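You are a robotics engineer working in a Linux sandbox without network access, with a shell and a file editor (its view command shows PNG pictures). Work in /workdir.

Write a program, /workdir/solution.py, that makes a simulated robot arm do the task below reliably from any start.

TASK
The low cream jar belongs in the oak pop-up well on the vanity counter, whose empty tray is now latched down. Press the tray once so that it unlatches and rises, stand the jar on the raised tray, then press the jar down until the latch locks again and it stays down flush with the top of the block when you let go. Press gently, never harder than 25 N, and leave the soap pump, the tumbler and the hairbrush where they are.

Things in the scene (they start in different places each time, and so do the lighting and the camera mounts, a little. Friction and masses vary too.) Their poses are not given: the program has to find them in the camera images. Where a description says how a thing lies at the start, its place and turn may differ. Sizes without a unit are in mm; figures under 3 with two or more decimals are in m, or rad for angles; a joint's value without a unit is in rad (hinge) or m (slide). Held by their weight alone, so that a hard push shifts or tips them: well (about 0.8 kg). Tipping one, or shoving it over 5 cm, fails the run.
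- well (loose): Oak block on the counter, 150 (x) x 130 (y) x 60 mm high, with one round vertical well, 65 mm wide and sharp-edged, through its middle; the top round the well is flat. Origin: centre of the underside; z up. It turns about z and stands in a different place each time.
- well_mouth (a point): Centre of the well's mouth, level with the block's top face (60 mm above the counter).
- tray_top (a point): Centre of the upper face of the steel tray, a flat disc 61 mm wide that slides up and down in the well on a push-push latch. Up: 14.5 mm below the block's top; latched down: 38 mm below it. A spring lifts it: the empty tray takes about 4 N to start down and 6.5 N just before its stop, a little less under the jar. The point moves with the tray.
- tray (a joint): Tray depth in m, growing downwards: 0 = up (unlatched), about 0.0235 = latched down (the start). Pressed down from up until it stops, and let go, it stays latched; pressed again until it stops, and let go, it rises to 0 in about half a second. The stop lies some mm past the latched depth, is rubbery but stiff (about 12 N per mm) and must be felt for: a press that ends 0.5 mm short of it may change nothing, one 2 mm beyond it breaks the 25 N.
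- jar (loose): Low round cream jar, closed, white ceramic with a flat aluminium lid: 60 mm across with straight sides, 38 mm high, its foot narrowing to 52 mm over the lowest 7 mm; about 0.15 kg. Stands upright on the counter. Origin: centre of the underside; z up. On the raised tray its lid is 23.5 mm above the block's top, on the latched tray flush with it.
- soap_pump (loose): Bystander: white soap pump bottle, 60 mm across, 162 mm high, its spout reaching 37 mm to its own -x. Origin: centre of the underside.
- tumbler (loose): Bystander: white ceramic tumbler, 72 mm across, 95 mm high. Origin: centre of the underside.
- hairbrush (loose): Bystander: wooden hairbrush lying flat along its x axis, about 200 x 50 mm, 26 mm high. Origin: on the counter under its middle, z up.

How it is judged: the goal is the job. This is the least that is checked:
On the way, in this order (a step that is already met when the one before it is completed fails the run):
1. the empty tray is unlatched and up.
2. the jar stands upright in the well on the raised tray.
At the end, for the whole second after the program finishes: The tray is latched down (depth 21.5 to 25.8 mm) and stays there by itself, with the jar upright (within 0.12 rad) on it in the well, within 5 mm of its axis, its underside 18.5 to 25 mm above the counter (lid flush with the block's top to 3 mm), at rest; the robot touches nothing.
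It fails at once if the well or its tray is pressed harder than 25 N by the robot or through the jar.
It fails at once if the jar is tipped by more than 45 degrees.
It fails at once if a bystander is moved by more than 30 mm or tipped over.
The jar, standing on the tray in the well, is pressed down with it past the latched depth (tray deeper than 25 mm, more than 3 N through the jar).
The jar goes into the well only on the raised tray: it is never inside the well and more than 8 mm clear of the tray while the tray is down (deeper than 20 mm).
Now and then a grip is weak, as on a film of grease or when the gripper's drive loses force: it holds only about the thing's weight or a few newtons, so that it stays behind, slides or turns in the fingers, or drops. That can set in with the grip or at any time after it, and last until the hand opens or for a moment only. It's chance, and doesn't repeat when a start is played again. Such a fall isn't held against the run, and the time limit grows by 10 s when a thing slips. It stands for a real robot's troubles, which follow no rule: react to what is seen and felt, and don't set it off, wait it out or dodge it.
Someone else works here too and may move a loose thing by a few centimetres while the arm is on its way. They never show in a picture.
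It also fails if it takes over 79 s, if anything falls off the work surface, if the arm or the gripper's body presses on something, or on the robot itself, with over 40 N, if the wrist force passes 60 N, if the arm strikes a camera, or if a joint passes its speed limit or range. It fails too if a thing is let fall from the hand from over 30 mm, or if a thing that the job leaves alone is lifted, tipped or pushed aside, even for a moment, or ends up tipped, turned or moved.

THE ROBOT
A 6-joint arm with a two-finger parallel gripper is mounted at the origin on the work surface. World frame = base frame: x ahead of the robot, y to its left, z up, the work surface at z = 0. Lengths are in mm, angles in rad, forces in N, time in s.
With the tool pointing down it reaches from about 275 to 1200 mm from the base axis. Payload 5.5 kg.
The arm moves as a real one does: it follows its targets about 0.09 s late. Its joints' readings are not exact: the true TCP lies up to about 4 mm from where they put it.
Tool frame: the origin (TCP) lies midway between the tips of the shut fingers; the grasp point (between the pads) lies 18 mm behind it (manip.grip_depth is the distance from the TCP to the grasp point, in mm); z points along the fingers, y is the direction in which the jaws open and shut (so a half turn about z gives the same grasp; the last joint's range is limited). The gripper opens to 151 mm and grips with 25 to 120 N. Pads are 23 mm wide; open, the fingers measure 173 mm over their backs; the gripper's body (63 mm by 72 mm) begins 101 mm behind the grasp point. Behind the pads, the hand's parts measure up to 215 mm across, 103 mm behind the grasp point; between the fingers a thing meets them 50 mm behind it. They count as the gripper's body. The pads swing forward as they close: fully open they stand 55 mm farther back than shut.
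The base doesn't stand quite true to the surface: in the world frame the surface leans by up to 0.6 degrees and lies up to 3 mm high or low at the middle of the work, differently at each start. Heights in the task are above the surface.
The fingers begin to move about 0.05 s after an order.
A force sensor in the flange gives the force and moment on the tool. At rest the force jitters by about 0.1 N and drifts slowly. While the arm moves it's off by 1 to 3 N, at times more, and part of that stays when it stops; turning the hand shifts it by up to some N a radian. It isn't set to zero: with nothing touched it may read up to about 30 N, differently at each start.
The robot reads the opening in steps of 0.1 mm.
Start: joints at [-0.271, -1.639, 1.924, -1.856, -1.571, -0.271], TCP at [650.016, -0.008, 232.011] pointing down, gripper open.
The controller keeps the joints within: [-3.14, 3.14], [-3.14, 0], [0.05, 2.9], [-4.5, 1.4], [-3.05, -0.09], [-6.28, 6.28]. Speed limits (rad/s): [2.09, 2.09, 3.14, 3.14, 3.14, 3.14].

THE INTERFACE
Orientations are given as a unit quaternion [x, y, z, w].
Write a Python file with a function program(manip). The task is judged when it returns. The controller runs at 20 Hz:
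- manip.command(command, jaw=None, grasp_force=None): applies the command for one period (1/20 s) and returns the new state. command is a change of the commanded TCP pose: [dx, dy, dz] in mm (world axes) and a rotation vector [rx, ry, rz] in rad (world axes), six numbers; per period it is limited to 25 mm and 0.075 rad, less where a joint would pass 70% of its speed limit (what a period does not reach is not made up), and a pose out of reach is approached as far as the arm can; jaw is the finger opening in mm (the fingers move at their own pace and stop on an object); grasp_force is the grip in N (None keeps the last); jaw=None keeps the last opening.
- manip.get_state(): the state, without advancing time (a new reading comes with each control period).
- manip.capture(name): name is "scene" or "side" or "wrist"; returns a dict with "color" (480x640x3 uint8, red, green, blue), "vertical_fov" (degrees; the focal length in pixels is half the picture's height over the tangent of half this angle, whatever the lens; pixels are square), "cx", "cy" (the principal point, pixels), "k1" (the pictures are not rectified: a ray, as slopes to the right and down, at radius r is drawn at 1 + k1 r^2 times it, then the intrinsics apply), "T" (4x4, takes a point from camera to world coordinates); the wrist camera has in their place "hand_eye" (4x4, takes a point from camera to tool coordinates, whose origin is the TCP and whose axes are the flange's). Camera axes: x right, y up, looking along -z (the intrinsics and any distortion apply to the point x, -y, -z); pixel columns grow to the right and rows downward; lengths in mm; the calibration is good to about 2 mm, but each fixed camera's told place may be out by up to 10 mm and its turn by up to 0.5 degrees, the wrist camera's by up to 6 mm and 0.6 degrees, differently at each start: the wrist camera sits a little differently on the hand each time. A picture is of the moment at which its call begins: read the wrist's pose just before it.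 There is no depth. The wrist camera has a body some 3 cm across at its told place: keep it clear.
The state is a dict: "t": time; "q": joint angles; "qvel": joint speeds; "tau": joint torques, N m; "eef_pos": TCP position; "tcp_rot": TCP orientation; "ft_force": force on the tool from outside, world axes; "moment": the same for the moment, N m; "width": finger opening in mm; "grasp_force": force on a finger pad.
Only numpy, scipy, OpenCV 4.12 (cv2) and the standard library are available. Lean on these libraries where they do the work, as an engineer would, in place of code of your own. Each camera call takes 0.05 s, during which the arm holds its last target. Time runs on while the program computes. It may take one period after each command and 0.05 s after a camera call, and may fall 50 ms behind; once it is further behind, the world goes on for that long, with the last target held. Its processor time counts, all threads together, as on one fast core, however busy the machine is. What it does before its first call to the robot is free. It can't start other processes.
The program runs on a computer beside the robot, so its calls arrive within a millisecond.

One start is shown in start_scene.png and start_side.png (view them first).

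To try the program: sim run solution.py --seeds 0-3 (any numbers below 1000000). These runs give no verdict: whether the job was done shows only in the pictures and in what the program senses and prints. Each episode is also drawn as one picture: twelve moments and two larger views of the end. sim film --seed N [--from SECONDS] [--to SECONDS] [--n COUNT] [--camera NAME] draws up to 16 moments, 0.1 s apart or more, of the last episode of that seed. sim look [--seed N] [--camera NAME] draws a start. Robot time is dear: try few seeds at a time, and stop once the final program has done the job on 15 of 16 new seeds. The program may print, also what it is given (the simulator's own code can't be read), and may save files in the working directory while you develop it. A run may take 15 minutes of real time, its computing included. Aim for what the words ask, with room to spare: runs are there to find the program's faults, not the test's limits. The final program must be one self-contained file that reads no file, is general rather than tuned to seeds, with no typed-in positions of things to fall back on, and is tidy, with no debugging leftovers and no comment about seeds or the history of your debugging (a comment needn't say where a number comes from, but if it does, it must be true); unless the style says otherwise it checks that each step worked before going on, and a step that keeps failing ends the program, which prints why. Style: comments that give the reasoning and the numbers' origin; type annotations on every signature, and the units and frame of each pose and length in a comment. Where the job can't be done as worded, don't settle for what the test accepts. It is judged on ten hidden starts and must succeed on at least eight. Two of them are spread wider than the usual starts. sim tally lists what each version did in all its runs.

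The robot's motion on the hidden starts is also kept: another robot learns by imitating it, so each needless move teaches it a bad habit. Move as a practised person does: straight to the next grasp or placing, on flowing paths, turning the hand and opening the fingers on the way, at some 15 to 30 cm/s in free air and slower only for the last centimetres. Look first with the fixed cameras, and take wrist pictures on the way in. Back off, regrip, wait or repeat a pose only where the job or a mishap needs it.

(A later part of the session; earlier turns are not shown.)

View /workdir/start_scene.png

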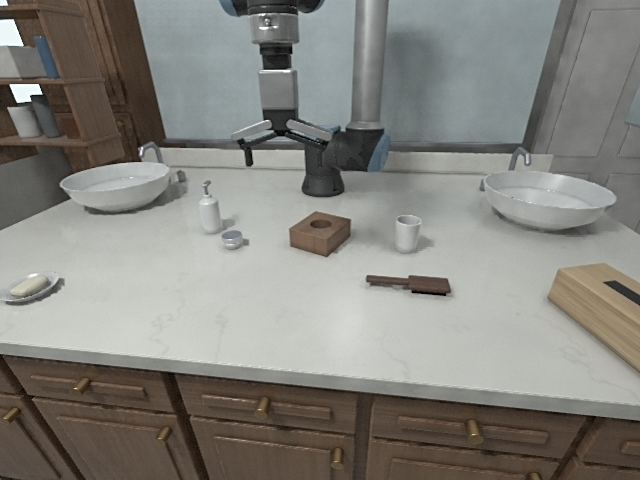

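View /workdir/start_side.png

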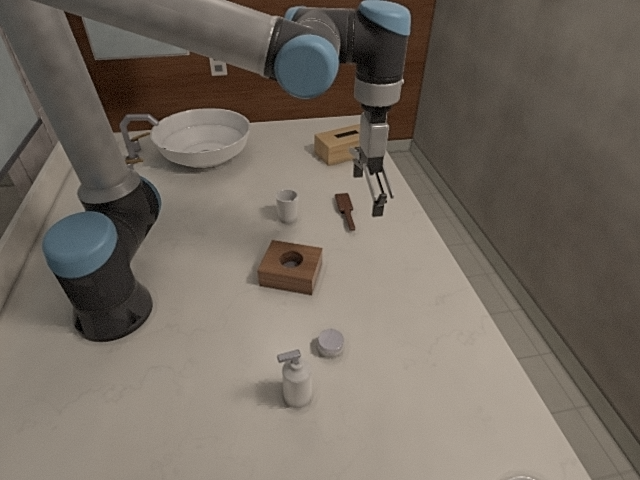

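```bash
cd /workdir; cat dev/vis.py > dev/explore.py; cat >> dev/explore.py <<'E'
import pickle
def program(manip):
    log=[];pics=[]
    s=manip.get_state(); cur=s['eef_pos'].copy()
    def step(d,jaw=None,f=None):
        nonlocal cur
        s=manip.command([*d,0,0,0],jaw,f); cur=cur+d; log.append({**s,'cmd':cur.copy()}); return s
    def snap(tag,cams=('wrist',)):
        s=manip.get_state(); pics.append({'tag':tag,'s':s,**{c:manip.capture(c) for c in cams}})
    def go(p,T,jaw=None,every=0):
        a=cur.copy(); n=int(T*20)
        for i in range(1,n+1):
            step(a+(np.array(p)-a)*(1-np.cos(np.pi*i/n))/2-cur,jaw)
            if every and i%every==0: snap('m')
    def wait(n,jaw=None,f=None):
        for _ in range(n): s=step(np.zeros(3),jaw,f)
        return s
    def press(zmin):
        f0=wait(4)['ft_force'][2]
        while cur[2]>zmin:
            s=step(np.array([0,0,-.25]))
            if s['ft_force'][2]-f0>11: break
        wait(4)
        for _ in range(30): step(np.array([0,0,1.]))
    W=np.array([572,72]);J=np.array([555,-170])
    go([*W,130],1.5,0,10); wait(4); snap('above')
    go([*W,80],.6); wait(4); snap('low')
    go([*W,32],.8); snap('in',('wrist','scene','side'))
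    press(8)
    go([*W,130],.8); wait(4); snap('up')
    go([*J,130],1.5,80); wait(4); snap('jar')
    go([*J,70],.8); wait(4); snap('jarlow')
    pickle.dump((log,pics),open('/workdir/data/ex0.pkl','wb'))
E
sim run dev/explore.py --seeds 0; python3 - <<'E'
import pickle,cv2,numpy as np
np.set_printoptions(precision=2,suppress=True,linewidth=200)
log,pics=pickle.load(open('/workdir/data/ex0.pkl','rb'))
for s in log: print('%.2f'%s['t'],s['cmd'],s['eef_pos']-s['cmd'],s['ft_force']-log[0]['ft_force'],'%.1f %.1f'%(s['width'],s['grasp_force']))
ims=[p['wrist']['color'][:,:,::-1] for p in pics]
cv2.imwrite('/workdir/dev/a.png',np.vstack([np.hstack(ims[r*3:r*3+3]) for r in range(3)]))
p=pics[5]; cv2.imwrite('/workdir/dev/b.png',np.hstack([cv2.resize(p['scene']['color'][100:300,225:425,::-1],None,fx=4,fy=4),cv2.resize(p['side']['color'][100:300,225:425,::-1],None,fx=4,fy=4)]))
for i in range(16): print(pickle.load(open(f'/workdir/data/s{i}.pkl','rb'))['wrist']['hand_eye'][:3,3])
E
```

View /workdir/dev/a.png

View /workdir/dev/b.png

```text
seed 0: ran (13.9 s)
  peaks (forces smoothed over 0.04 s; joint_speed as a share of its limit): {'wrist_N': 14.8, 'joint_speed': 0.21}
seed 0 drawn, picture: /workdir/pics/film_31_0.png
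1 run
0.05 [649.8    0.19 231.73] [ 0.21 -0.18  0.27] [0. 0. 0.] 150.9 0.0
0.10 [649.16   0.78 230.89] [ 0.76 -0.64  0.98] [ 0.06 -0.29  0.29] 146.3 0.0
0.15 [648.1    1.75 229.51] [ 1.44 -1.27  1.84] [ 0.2  -0.01  0.33] 140.9 0.0
0.20 [646.64   3.1  227.6 ] [ 2.13 -1.91  2.73] [-0.38  0.05  0.2 ] 134.3 0.0
0.25 [644.79   4.82 225.18] [ 2.8  -2.52  3.6 ] [ 0.31 -0.34  0.26] 127.0 0.0
0.30 [642.56   6.87 222.27] [ 3.43 -3.1   4.41] [-0.08 -0.45  0.69] 118.7 0.0
0.35 [639.99   9.24 218.91] [ 4.01 -3.64  5.17] [0.31 0.67 0.89] 109.7 0.0
0.40 [637.11  11.9  215.13] [ 4.5  -4.13  5.81] [-0.13 -0.26  0.89] 100.0 0.0
0.45 [633.93  14.83 210.98] [ 5.03 -4.59  6.51] [ 0.53 -0.26  0.63] 89.5 0.0
0.50 [630.51  17.99 206.51] [ 5.48 -5.    7.09] [ 0.28 -0.27  0.29] 80.5 0.0
0.60 [626.87  21.35 201.75] [ 3.86 -3.67  5.15] [ 0.15 -0.86 -0.08] 64.5 0.0
0.65 [623.06  24.87 196.77] [ 5.64 -5.15  7.31] [ 0.8  -0.14  1.39] 56.5 0.0
0.70 [619.12  28.51 191.61] [ 6.45 -5.8   8.3 ] [-0.26 -0.39  0.46] 48.5 0.0
0.75 [615.08  32.23 186.34] [ 6.67 -6.05  8.61] [-0.75 -0.61  0.68] 40.5 0.0
0.80 [611.01  36.   181.  ] [ 6.74 -6.14  8.72] [-0.37  0.2  -0.26] 32.5 0.0
0.85 [606.93  39.76 175.67] [ 6.74 -6.16  8.73] [ 0.27 -0.75  0.15] 24.5 0.0
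0.90 [602.9   43.48 170.4 ] [ 6.68 -6.12  8.68] [-0.35 -0.28 -0.28] 16.4 0.0
0.95 [598.95  47.12 165.24] [ 6.55 -6.01  8.52] [-0.43 -0.64 -0.46] 8.4 0.0
1.00 [595.14  50.64 160.26] [ 6.35 -5.84  8.28] [ 0.03  0.25 -0.69] 1.0 0.0
1.05 [591.5  54.  155.5] [ 6.09 -5.6   7.94] [-0.2   0.16 -0.14] 0.0 0.0
1.15 [588.08  57.16 151.02] [ 3.56 -3.49  4.86] [ 0.41 -0.48 -0.16] 0.0 0.0
1.20 [584.91  60.09 146.88] [ 4.83 -4.45  6.31] [1.28 0.14 0.62] 0.0 0.0
1.25 [582.02  62.75 143.1 ] [ 4.99 -4.49  6.44] [-0.14 -0.09  0.27] 0.0 0.0
1.30 [579.45  65.12 139.74] [ 4.52 -4.12  5.87] [-0.94  0.03 -0.36] -0.0 0.0
1.35 [577.23  67.18 136.83] [ 3.91 -3.62  5.12] [-0.51  0.46 -1.03] -0.0 0.0
1.40 [575.37  68.89 134.41] [ 3.28 -3.07  4.32] [-0.23  1.24 -0.85] -0.0 0.0
1.45 [573.91  70.24 132.5 ] [ 2.7  -2.5   3.57] [-0.34 -0.17 -0.39] 0.0 0.0
1.50 [572.85  71.21 131.11] [ 1.98 -1.89  2.66] [-0.29  0.82 -0.6 ] -0.0 0.0
1.55 [572.21  71.8  130.28] [ 1.28 -1.26  1.76] [-0.46  0.46 -0.42] -0.0 0.0
1.60 [572.  72. 130.] [ 0.57 -0.62  0.84] [-0.4  0.9 -0.6] -0.0 0.0
1.70 [572.  72. 130.] [-0.07 -0.   -0.02] [ 0.06  0.17 -0.32] 0.0 0.0
1.75 [572.  72. 130.] [-0.06  0.03 -0.04] [ 0.41  0.27 -0.43] 0.0 0.0
1.80 [572.  72. 130.] [-0.03  0.02 -0.02] [ 0.19  0.18 -0.23] -0.0 0.0
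1.85 [572.  72. 130.] [-0.01  0.01 -0.01] [ 0.32  0.48 -0.31] 0.0 0.0
1.95 [572.    72.   129.15] [0.01 0.   0.82] [0.39 0.29 0.17] 0.0 0.0
2.00 [572.    72.   126.65] [ 0.1  -0.01  2.88] [0.08 0.07 0.8 ] 0.0 0.0
2.05 [572.    72.   122.68] [ 0.23 -0.03  5.34] [0.41 0.16 0.98] 0.0 0.0
2.10 [572.   72.  117.5] [ 0.32 -0.05  7.58] [-0.38  0.18  1.38] 0.0 0.0
2.15 [572.    72.   111.47] [ 0.34 -0.05  9.28] [-0.53  0.71  0.52] 0.0 0.0
2.20 [572.  72. 105.] [ 0.29 -0.04 10.25] [-1.03  0.11  0.7 ] 0.0 0.0
2.25 [572.    72.    98.53] [ 0.17 -0.02 10.56] [-0.07  0.22  0.83] 0.0 0.0
2.30 [572.   72.   92.5] [ 0.13 -0.02 10.22] [-0.32  0.96  0.37] 0.0 0.0
2.35 [572.    72.    87.32] [ 0.04 -0.    9.14] [-0.02  0.05 -0.71] -0.0 0.0
2.40 [572.    72.    83.35] [ 0.02 -0.01  7.5 ] [-0.11  0.3  -1.05] -0.0 0.0
2.45 [572.    72.    80.85] [-0.14  0.02  5.3 ] [-0.36  0.73 -1.14] -0.0 0.0
2.50 [572.  72.  80.] [-0.26  0.04  2.66] [-0.38  0.05 -1.38] 0.0 0.0
2.55 [572.  72.  80.] [-0.34  0.05  0.67] [-0.25  0.09 -1.03] -0.0 0.0
2.60 [572.  72.  80.] [-0.3   0.04 -0.04] [-0.17  0.18 -0.28] 0.0 0.0
2.65 [572.  72.  80.] [-0.18  0.02 -0.14] [ 0.22  0.23 -0.11] 0.0 0.0
2.70 [572.  72.  80.] [-0.08  0.01 -0.09] [-0.01  0.39 -0.1 ] 0.0 0.0
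2.80 [572.    72.    79.54] [-0.    0.    0.42] [0.06 0.2  0.12] -0.0 0.0
2.85 [572.    72.    78.17] [ 0.05 -0.01  1.56] [-0.26 -0.06  0.58] 0.0 0.0
2.90 [572.    72.    75.96] [ 0.13 -0.02  2.95] [ 0.19 -0.02  0.8 ] 0.0 0.0
2.95 [572.    72.    72.97] [ 0.19 -0.02  4.31] [0.11 0.35 1.01] 0.0 0.0
3.00 [572.    72.    69.33] [ 0.21 -0.03  5.49] [-0.41 -0.54  0.74] 0.0 0.0
3.05 [572.    72.    65.18] [ 0.2  -0.03  6.45] [ 0.07 -0.15  0.88] 0.0 0.0
3.10 [572.    72.    60.68] [ 0.18 -0.02  7.14] [0.22 0.8  0.66] -0.0 0.0
3.15 [572.  72.  56.] [ 0.15 -0.02  7.56] [ 0.02  0.13 -0.17] -0.0 0.0
3.20 [572.    72.    51.32] [ 0.09 -0.01  7.63] [-0.52 -0.19  0.13] 0.0 0.0
3.25 [572.    72.    46.82] [ 0.07 -0.01  7.5 ] [-0.04 -0.04  0.4 ] 0.0 0.0
3.30 [572.    72.    42.67] [ 0.03 -0.    7.06] [-0.17 -0.01 -0.44] 0.0 0.0
3.35 [572.    72.    39.03] [-0.02  0.    6.34] [-0.4 -0.5  0. ] -0.0 0.0
3.40 [572.    72.    36.04] [-0.05  0.01  5.44] [-0.59 -0.03 -0.06] 0.0 0.0
3.45 [572.    72.    33.83] [-0.11  0.02  4.23] [-0.48  0.24 -0.09] -0.0 0.0
3.50 [572.    72.    32.46] [-0.16  0.02  2.87] [-0.04  0.63 -0.82] 0.0 0.0
3.55 [572.  72.  32.] [-0.19  0.02  1.42] [-0.1   0.04 -0.9 ] 0.0 0.0
3.75 [572.  72.  32.] [-0.05  0.01 -0.05] [-0.17  0.19 -0.46] 0.0 0.0
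3.80 [572.  72.  32.] [-0.02  0.   -0.03] [-0.26  0.16 -0.22] -0.0 0.0
3.85 [572.  72.  32.] [-0.01  0.   -0.01] [-0.35  0.17 -0.12] 0.0 0.0
3.90 [572.  72.  32.] [-0.  0. -0.] [-0.23 -0.06 -0.29] -0.0 0.0
3.95 [572.    72.    31.75] [ 0.01 -0.    0.24] [-0.26  0.17 -0.11] 0.0 0.0
4.00 [572.   72.   31.5] [ 0.03 -0.    0.38] [-0.55  0.35 -0.2 ] 0.0 0.0
4.05 [572.    72.    31.25] [ 0.02 -0.    0.42] [-0.27  0.21 -0.24] 0.0 0.0
4.10 [572.  72.  31.] [ 0.01 -0.    0.42] [-0.3  0.1 -0.1] 0.0 0.0
4.15 [572.    72.    30.75] [0.01 0.   0.42] [-0.4   0.42  0.  ] 0.0 0.0
4.20 [572.   72.   30.5] [0.01 0.   0.42] [-0.18  0.31  0.1 ] 0.0 0.0
4.25 [572.    72.    30.25] [0.   0.   0.41] [-0.05  0.26  0.12] 0.0 0.0
4.30 [572.  72.  30.] [0.   0.   0.41] [-0.04  0.25  0.01] 0.0 0.0
4.35 [572.    72.    29.75] [ 0.   -0.    0.41] [-0.2   0.03 -0.19] 0.0 0.0
4.40 [572.   72.   29.5] [ 0.   -0.    0.41] [-0.49  0.3  -0.07] 0.0 0.0
4.45 [572.    72.    29.25] [0.   0.   0.41] [-0.13  0.37 -0.28] 0.0 0.0
4.50 [572.  72.  29.] [0.   0.   0.41] [-0.04  0.21 -0.01] 0.0 0.0
4.55 [572.    72.    28.75] [ 0.   -0.    0.41] [-0.05  0.4   0.05] 0.0 0.0
4.60 [572.   72.   28.5] [0.   0.   0.41] [-0.08  0.35  0.01] 0.0 0.0
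4.65 [572.    72.    28.25] [0.   0.   0.41] [-0.14  0.3  -0.04] -0.0 0.0
4.70 [572.  72.  28.] [0.   0.   0.41] [-0.43  0.28  0.17] -0.0 0.0
4.75 [572.    72.    27.75] [ 0.   -0.    0.41] [-0.3  -0.08  0.31] 0.0 0.0
4.80 [572.   72.   27.5] [-0.    0.    0.41] [-0.23  0.23 -0.15] 0.0 0.0
4.85 [572.    72.    27.25] [0.   0.   0.41] [-0.21 -0.09 -0.08] 0.0 0.0
4.90 [572.  72.  27.] [0.   0.   0.41] [-0.15  0.23 -0.06] 0.0 0.0
4.95 [572.    72.    26.75] [0.   0.   0.41] [-0.17  0.38 -0.11] -0.0 0.0
5.00 [572.   72.   26.5] [-0.   -0.    0.41] [-0.37  0.2   0.05] 0.0 0.0
5.05 [572.    72.    26.25] [0.   0.   0.41] [-0.45  0.15  0.06] -0.0 0.0
5.10 [572.  72.  26.] [0.   0.   0.41] [-0.43  0.14 -0.16] 0.0 0.0
5.15 [572.    72.    25.75] [ 0.   -0.    0.41] [-0.65  0.08 -0.18] 0.0 0.0
5.20 [572.   72.   25.5] [ 0.   -0.    0.41] [-0.52 -0.03 -0.12] 0.0 0.0
5.25 [572.    72.    25.25] [0.   0.   0.41] [-0.51 -0.37  0.17] 0.0 0.0
5.30 [572.  72.  25.] [0.   0.   0.41] [-0.11  0.21 -0.1 ] -0.0 0.0
5.35 [572.    72.    24.75] [-0.   -0.    0.41] [-0.16  0.42  0.43] -0.0 0.0
5.40 [572.   72.   24.5] [0.   0.   0.41] [-0.43  0.42 -0.18] 0.0 0.0
5.45 [572.    72.    24.25] [-0.    0.    0.41] [-0.35  0.14  0.27] -0.0 0.0
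5.50 [572.  72.  24.] [-0.   -0.    0.41] [-0.46  0.03 -0.13] 0.0 0.0
5.55 [572.    72.    23.75] [0.   0.   0.41] [-0.16  0.08  0.44] 0.0 0.0
5.60 [572.   72.   23.5] [0.   0.   0.41] [-0.43 -0.06  0.02] 0.0 0.0
5.65 [572.    72.    23.25] [-0.    0.    0.41] [-0.5   0.26  0.27] 0.0 0.0
5.70 [572.  72.  23.] [ 0.   -0.    0.41] [-0.4   0.17  0.01] 0.0 0.0
5.75 [572.    72.    22.75] [0.   0.   0.41] [-0.2   0.03  0.61] 0.0 0.3
5.80 [572.   72.   22.5] [0.02 0.   0.44] [-1.12  0.44  2.  ] 0.0 1.0
5.85 [572.    72.    22.25] [0.02 0.   0.47] [-1.79  0.49  3.33] 0.0 1.7
5.90 [572.  72.  22.] [0.03 0.01 0.5 ] [-2.5   0.47  4.9 ] 0.0 2.3
5.95 [572.    72.    21.75] [0.03 0.01 0.53] [-2.82  0.56  5.73] 0.0 2.8
6.00 [572.   72.   21.5] [0.05 0.01 0.56] [-2.55  0.74  6.07] 0.0 2.9
6.05 [572.    72.    21.25] [0.09 0.   0.59] [-2.91  0.6   6.04] 0.0 2.9
6.10 [572.  72.  21.] [0.1 0.  0.6] [-2.81  1.08  6.04] 0.0 2.9
6.15 [572.    72.    20.75] [0.11 0.   0.61] [-2.72  0.75  5.87] 0.0 3.0
6.20 [572.   72.   20.5] [0.12 0.   0.61] [-2.85  0.82  6.35] 0.0 3.1
6.25 [572.    72.    20.25] [ 0.13 -0.    0.62] [-3.    0.76  6.43] 0.0 3.1
6.30 [572.  72.  20.] [0.15 0.   0.64] [-3.16  0.76  6.9 ] 0.0 3.1
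6.35 [572.    72.    19.75] [ 0.17 -0.    0.66] [-2.96  1.12  7.58] 0.0 3.1
6.40 [572.   72.   19.5] [ 0.2  -0.    0.69] [-2.83  0.94  6.81] 0.0 3.0
6.45 [572.    72.    19.25] [0.21 0.01 0.7 ] [-3.22  1.33  8.28] 0.0 3.1
6.50 [572.  72.  19.] [0.23 0.01 0.72] [-3.22  1.59  8.82] -0.0 3.1
6.55 [572.    72.    18.75] [0.25 0.02 0.74] [-3.65  1.43  9.73] -0.0 3.1
6.60 [572.   72.   18.5] [0.29 0.03 0.76] [-2.51  1.44  8.45] -0.0 3.1
6.65 [572.    72.    18.25] [0.34 0.03 0.79] [-2.13  1.7   8.42] -0.0 3.1
6.70 [572.  72.  18.] [0.39 0.03 0.83] [-1.57  2.05  8.66] -0.0 3.1
6.75 [572.    72.    17.75] [0.44 0.03 0.86] [-1.24  2.09  8.59] -0.0 3.2
6.80 [572.   72.   17.5] [0.48 0.03 0.88] [-1.27  2.24  8.46] -0.0 3.2
6.85 [572.    72.    17.25] [0.53 0.04 0.9 ] [-0.58  2.05  8.46] -0.0 3.2
6.90 [572.  72.  17.] [0.57 0.04 0.93] [-1.53  2.19 10.03] -0.0 3.2
6.95 [572.    72.    16.75] [0.61 0.04 0.95] [-1.32  2.58 10.11] -0.0 3.2
7.00 [572.   72.   16.5] [0.64 0.04 0.97] [-1.25  2.67 10.11] -0.0 3.7
7.05 [572.    72.    16.25] [0.65 0.06 0.99] [-2.05  2.73 11.99] -0.0 4.9
7.10 [572.    72.    16.25] [0.67 0.05 0.81] [-2.4   3.43 12.95] -0.0 6.2
7.15 [572.    72.    16.25] [0.7  0.04 0.73] [-3.07  3.   13.79] -0.0 6.6
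7.20 [572.    72.    16.25] [0.72 0.02 0.72] [-3.37  3.1  14.43] -0.0 6.6
7.25 [572.    72.    16.25] [0.72 0.03 0.72] [-3.46  2.87 14.29] -0.0 6.6
7.30 [572.    72.    17.25] [ 0.71  0.04 -0.23] [-1.33  2.77 10.65] -0.0 6.3
7.35 [572.    72.    18.25] [ 0.63  0.04 -0.85] [1.6  1.3  5.87] -0.0 3.4
7.40 [572.    72.    19.25] [ 0.57  0.01 -1.1 ] [0.12 1.36 5.94] -0.0 3.0
7.45 [572.    72.    20.25] [ 0.54 -0.02 -1.18] [-0.16  0.63  5.24] -0.0 2.8
7.50 [572.    72.    21.25] [ 0.52 -0.05 -1.2 ] [-0.03  0.65  5.51] -0.0 2.9
7.55 [572.    72.    22.25] [ 0.53 -0.05 -1.2 ] [0.14 0.89 5.28] -0.0 2.8
7.60 [572.    72.    23.25] [ 0.53 -0.06 -1.2 ] [0.14 0.74 4.84] -0.0 2.7
7.65 [572.    72.    24.25] [ 0.53 -0.06 -1.2 ] [0.01 0.46 4.81] -0.0 2.7
7.70 [572.    72.    25.25] [ 0.54 -0.06 -1.2 ] [0.15 0.7  4.49] -0.0 2.6
7.75 [572.    72.    26.25] [ 0.54 -0.07 -1.19] [0.06 0.68 4.46] -0.0 2.6
7.80 [572.    72.    27.25] [ 0.54 -0.07 -1.2 ] [0.58 0.81 4.41] -0.0 2.5
7.85 [572.    72.    28.25] [ 0.55 -0.08 -1.19] [0.6  0.37 4.4 ] -0.0 2.4
7.90 [572.    72.    29.25] [ 0.55 -0.08 -1.19] [0.49 0.68 4.32] -0.0 2.4
7.95 [572.    72.    30.25] [ 0.55 -0.09 -1.19] [0.5  0.39 4.14] -0.0 2.3
8.00 [572.    72.    31.25] [ 0.56 -0.09 -1.19] [0.36 0.19 4.05] -0.0 2.3
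8.05 [572.    72.    32.25] [ 0.56 -0.09 -1.19] [0.83 0.56 3.57] -0.0 2.2
8.10 [572.    72.    33.25] [ 0.56 -0.1  -1.2 ] [1.08 0.51 3.94] -0.0 2.1
8.15 [572.    72.    34.25] [ 0.56 -0.1  -1.19] [0.64 0.1  3.66] -0.0 2.1
8.20 [572.    72.    35.25] [ 0.57 -0.11 -1.19] [0.78 0.03 3.55] -0.0 2.0
8.25 [572.    72.    36.25] [ 0.57 -0.11 -1.19] [ 0.94 -0.41  3.65] -0.0 2.0
8.30 [572.    72.    37.25] [ 0.57 -0.11 -1.2 ] [ 1.28 -0.22  3.28] -0.0 1.9
8.35 [572.    72.    38.25] [ 0.57 -0.12 -1.19] [ 0.8  -0.65  3.66] -0.0 1.8
8.40 [572.    72.    39.25] [ 0.58 -0.12 -1.19] [ 1.1  -0.4   3.22] -0.0 1.8
8.45 [572.    72.    40.25] [ 0.58 -0.13 -1.19] [ 1.1  -0.14  3.26] -0.0 1.7
8.50 [572.    72.    41.25] [ 0.58 -0.13 -1.2 ] [ 1.69 -0.11  2.78] -0.0 1.7
8.55 [572.    72.    42.25] [ 0.58 -0.13 -1.2 ] [ 1.46 -0.27  2.53] -0.0 1.6
8.60 [572.    72.    43.25] [ 0.59 -0.14 -1.2 ] [ 1.67 -0.63  2.4 ] -0.0 1.6
8.65 [572.    72.    44.25] [ 0.59 -0.14 -1.19] [ 1.54 -1.04  2.34] -0.0 1.6
8.70 [572.    72.    45.25] [ 0.6  -0.15 -1.19] [ 1.56 -0.63  2.71] -0.0 1.6
8.75 [572.    72.    46.25] [ 0.59 -0.15 -1.19] [ 2.   -0.34  2.32] -0.0 1.5
8.80 [572.    72.    47.05] [ 0.6  -0.15 -1.01] [ 1.9  -0.47  2.34] -0.0 1.5
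8.85 [572.    72.    49.44] [ 0.3  -0.08 -2.6 ] [-0.36  0.37 -1.57] -0.0 0.0
8.90 [572.    72.    53.31] [-0.08 -0.   -5.05] [-0.35 -0.08 -2.01] -0.0 0.0
8.95 [572.    72.    58.51] [-0.26  0.03 -7.45] [-1.29 -0.33 -1.98] -0.0 0.0
9.00 [572.    72.    64.86] [-0.31  0.04 -9.54] [-0.42 -0.34 -1.14] -0.0 0.0
9.05 [572.   72.   72.1] [ -0.29   0.04 -11.23] [-0.88 -0.39 -1.36] 0.0 0.0
9.10 [572.    72.    79.96] [ -0.24   0.03 -12.46] [-0.68  0.11 -1.35] 0.0 0.0
9.15 [572.    72.    88.12] [ -0.17   0.02 -13.21] [ 0.23  0.26 -0.67] 0.0 0.0
9.20 [572.    72.    96.29] [ -0.09   0.01 -13.44] [-0.07 -0.44 -1.11] 0.0 0.0
9.25 [572.    72.   104.15] [ -0.01   0.   -13.15] [-0.13  0.11 -0.26] -0.0 0.0
9.30 [572.    72.   111.39] [  0.06  -0.01 -12.34] [-0.37 -0.12 -0.72] 0.0 0.0
9.35 [572.    72.   117.74] [  0.13  -0.02 -11.07] [ 0.31  0.14 -0.28] 0.0 0.0
9.40 [572.    72.   122.94] [ 0.19 -0.02 -9.36] [-0.97 -0.04  0.9 ] 0.0 0.0
9.45 [572.    72.   126.81] [ 0.25 -0.03 -7.3 ] [-0.11  0.28  0.84] -0.0 0.0
9.50 [572.   72.  129.2] [ 0.29 -0.04 -4.96] [-0.54  0.33  0.49] 0.0 0.0
9.55 [572.  72. 130.] [ 0.33 -0.04 -2.43] [-0.14  0.22  0.49] 0.0 0.0
9.60 [572.  72. 130.] [ 0.34 -0.05 -0.57] [ 0.1  -0.09  0.95] 0.0 0.0
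9.65 [572.  72. 130.] [ 0.28 -0.04  0.08] [-0.21 -0.23  0.04] 0.0 0.0
9.70 [572.  72. 130.] [ 0.2  -0.03  0.16] [-0.27 -0.11 -0.39] 0.0 0.0
9.75 [572.  72. 130.] [ 0.08 -0.01  0.1 ] [-0.41 -0.25 -0.57] -0.0 0.0
9.85 [571.95  71.34 130.  ] [0.06 0.58 0.02] [-0.03  0.23 -0.29] -0.0 0.0
9.90 [571.81  69.36 130.  ] [0.16 2.18 0.02] [-0.43  1.01 -0.49] 6.3 0.0
9.95 [571.58  66.08 130.  ] [0.29 4.2  0.01] [-0.28  1.34 -0.26] 14.3 0.0
10.00 [571.27  61.54 130.  ] [0.43 6.29 0.01] [-0.22  1.82 -0.58] 22.3 0.0
10.05 [570.86  55.79 130.  ] [0.57 8.33 0.01] [-0.27  2.35 -0.38] 30.3 0.0
10.10 [570.38  48.89 130.  ] [ 0.71 10.27  0.01] [0.34 1.57 0.09] 38.3 0.0
10.15 [569.82  40.92 130.  ] [ 0.85 12.1   0.  ] [-0.02  2.28 -0.62] 46.3 0.0
10.20 [569.19  31.96 130.  ] [ 0.98 13.79  0.01] [-0.59  1.93 -0.64] 54.3 0.0
10.25 [568.5   22.12 130.  ] [ 1.1  15.32  0.01] [-1.34  1.68  0.07] 62.3 0.0
10.30 [567.75  11.5  130.  ] [ 1.21 16.69  0.01] [-0.06  0.85  0.51] 70.4 0.0
10.35 [566.96   0.22 130.  ] [ 1.31 17.87  0.01] [-0.23  0.24 -0.57] 78.4 0.0
10.40 [566.13 -11.61 130.  ] [ 1.4  18.86  0.02] [-0.61  1.59  0.19] 79.9 0.0
10.45 [565.27 -23.84 130.  ] [ 1.47 19.64  0.02] [-0.46  1.78 -0.73] 79.9 0.0
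10.50 [564.39 -36.35 130.  ] [ 1.52 20.2   0.02] [0.05 0.44 0.71] 79.9 0.0
10.55 [563.5 -49.  130. ] [ 1.55 20.55  0.03] [0.37 0.6  0.37] 79.9 0.0
10.60 [562.61 -61.65 130.  ] [ 1.57 20.67  0.02] [0.4  0.09 0.03] 79.9 0.0
10.65 [561.73 -74.16 130.  ] [ 1.56 20.56  0.03] [ 0.35 -0.14  0.54] 79.9 0.0
10.70 [560.87 -86.39 130.  ] [ 1.54 20.23  0.03] [ 0.85 -0.23  1.06] 79.9 0.0
10.75 [560.04 -98.22 130.  ] [ 1.5  19.67  0.03] [-0.49 -0.81  0.63] 79.9 0.0
10.80 [ 559.25 -109.5   130.  ] [ 1.44 18.9   0.03] [-1.14 -1.04 -0.  ] 79.9 0.0
10.85 [ 558.5  -120.12  130.  ] [ 1.37 17.92  0.03] [-0.74 -0.72 -0.92] 79.9 0.0
10.90 [ 557.81 -129.96  130.  ] [ 1.28 16.75  0.02] [ 0.58 -0.56 -0.43] 79.9 0.0
10.95 [ 557.18 -138.92  130.  ] [ 1.17 15.39  0.02] [ 0.7  -0.72 -0.34] 79.9 0.0
11.00 [ 556.62 -146.89  130.  ] [ 1.05 13.86  0.02] [ 0.03 -0.39 -0.81] 79.9 0.0
11.05 [ 556.14 -153.79  130.  ] [ 0.92 12.17  0.02] [ 0.84 -0.05 -0.12] 79.9 0.0
11.10 [ 555.73 -159.54  130.  ] [ 0.78 10.36  0.01] [-0.23 -1.31 -0.58] 79.9 0.0
11.15 [ 555.42 -164.08  130.  ] [0.64 8.43 0.01] [-0.74 -0.33 -0.72] 79.9 0.0
11.20 [ 555.19 -167.36  130.  ] [0.49 6.4  0.01] [-0.85  0.14 -0.67] 79.9 0.0
11.25 [ 555.05 -169.34  130.  ] [0.33 4.31 0.  ] [-0.31 -0.36 -0.1 ] 79.9 0.0
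11.30 [ 555. -170.  130.] [0.18 2.18 0.  ] [-0.6  -0.86 -0.01] 79.9 0.0
11.35 [ 555. -170.  130.] [ 0.06  0.64 -0.01] [-0.56 -0.16 -0.28] 79.9 0.0
11.40 [ 555. -170.  130.] [ 0.01  0.08 -0.01] [-0.39  0.2  -0.07] 79.9 0.0
11.45 [ 555. -170.  130.] [-0.01 -0.04 -0.01] [-0.39  0.63 -0.34] 79.9 0.0
11.50 [ 555. -170.  130.] [-0.01 -0.05 -0.01] [-0.35  0.78 -0.44] 79.9 0.0
11.60 [ 555.   -170.    129.42] [ 0.   -0.02  0.55] [-0.4   0.65 -0.07] 79.9 0.0
11.65 [ 555.   -170.    127.72] [ 0.05 -0.04  1.96] [-0.21  0.75  0.72] 79.9 0.0
11.70 [ 555.   -170.    124.94] [ 0.13 -0.09  3.71] [-0.27  0.19  0.68] 79.9 0.0
11.75 [ 555.   -170.    121.21] [ 0.19 -0.12  5.39] [-0.01 -0.36  0.95] 79.9 0.0
11.80 [ 555.   -170.    116.67] [ 0.21 -0.13  6.87] [-0.06  0.36  0.99] 79.9 0.0
11.85 [ 555.   -170.    111.48] [ 0.2  -0.13  8.06] [-0.51 -0.29  1.09] 79.9 0.0
11.90 [ 555.   -170.    105.85] [ 0.18 -0.11  8.93] [ 0.4  -0.16  0.46] 79.9 0.0
11.95 [ 555. -170.  100.] [ 0.14 -0.09  9.39] [ 0.87 -0.29 -0.09] 79.9 0.0
12.00 [ 555.   -170.     94.15] [ 0.11 -0.07  9.59] [ 0.03 -0.36 -0.22] 79.9 0.0
12.05 [ 555.   -170.     88.52] [ 0.06 -0.03  9.38] [-0.33  0.45 -0.62] 79.9 0.0
12.10 [ 555.   -170.     83.33] [ 0.04 -0.03  8.85] [-0.21  0.09 -0.5 ] 79.9 0.0
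12.15 [ 555.   -170.     78.79] [-0.02  0.01  7.93] [ 0.58  0.01 -0.48] 79.9 0.0
12.20 [ 555.   -170.     75.06] [-0.07  0.05  6.72] [-0.03 -0.14  0.23] 79.9 0.0
12.25 [ 555.   -170.     72.28] [-0.11  0.07  5.3 ] [-0.22  0.9  -0.51] 79.9 0.0
12.30 [ 555.   -170.     70.58] [-0.16  0.1   3.59] [-0.46  0.51 -1.01] 79.9 0.0
12.35 [ 555. -170.   70.] [-0.2   0.13  1.77] [ 0.04  0.53 -0.8 ] 79.9 0.0
12.40 [ 555. -170.   70.] [-0.23  0.14  0.43] [-0.7   0.34 -0.63] 79.9 0.0
12.45 [ 555. -170.   70.] [-0.19  0.12 -0.04] [-0.46  0.21 -0.06] 79.9 0.0
12.50 [ 555. -170.   70.] [-0.11  0.07 -0.1 ] [0.03 0.25 0.18] 79.9 0.0
12.55 [ 555. -170.   70.] [-0.05  0.03 -0.07] [-0.11  0.25  0.25] 79.9 0.0
[  82.08  -19.01 -223.56]
[  82.08  -19.01 -223.55]
[  82.08  -18.99 -223.55]
[  82.08  -19.   -223.56]
[  82.08  -19.01 -223.55]
[  82.08  -19.   -223.56]
[  82.08  -19.01 -223.55]
[  82.07  -19.01 -223.55]
[  82.08  -18.99 -223.55]
[  82.08  -19.   -223.56]
[  82.08  -19.01 -223.56]
[  82.08  -19.   -223.55]
[  82.08  -19.   -223.56]
[  82.08  -19.   -223.56]
[  82.08  -19.   -223.56]
[  82.08  -19.   -223.55]
```

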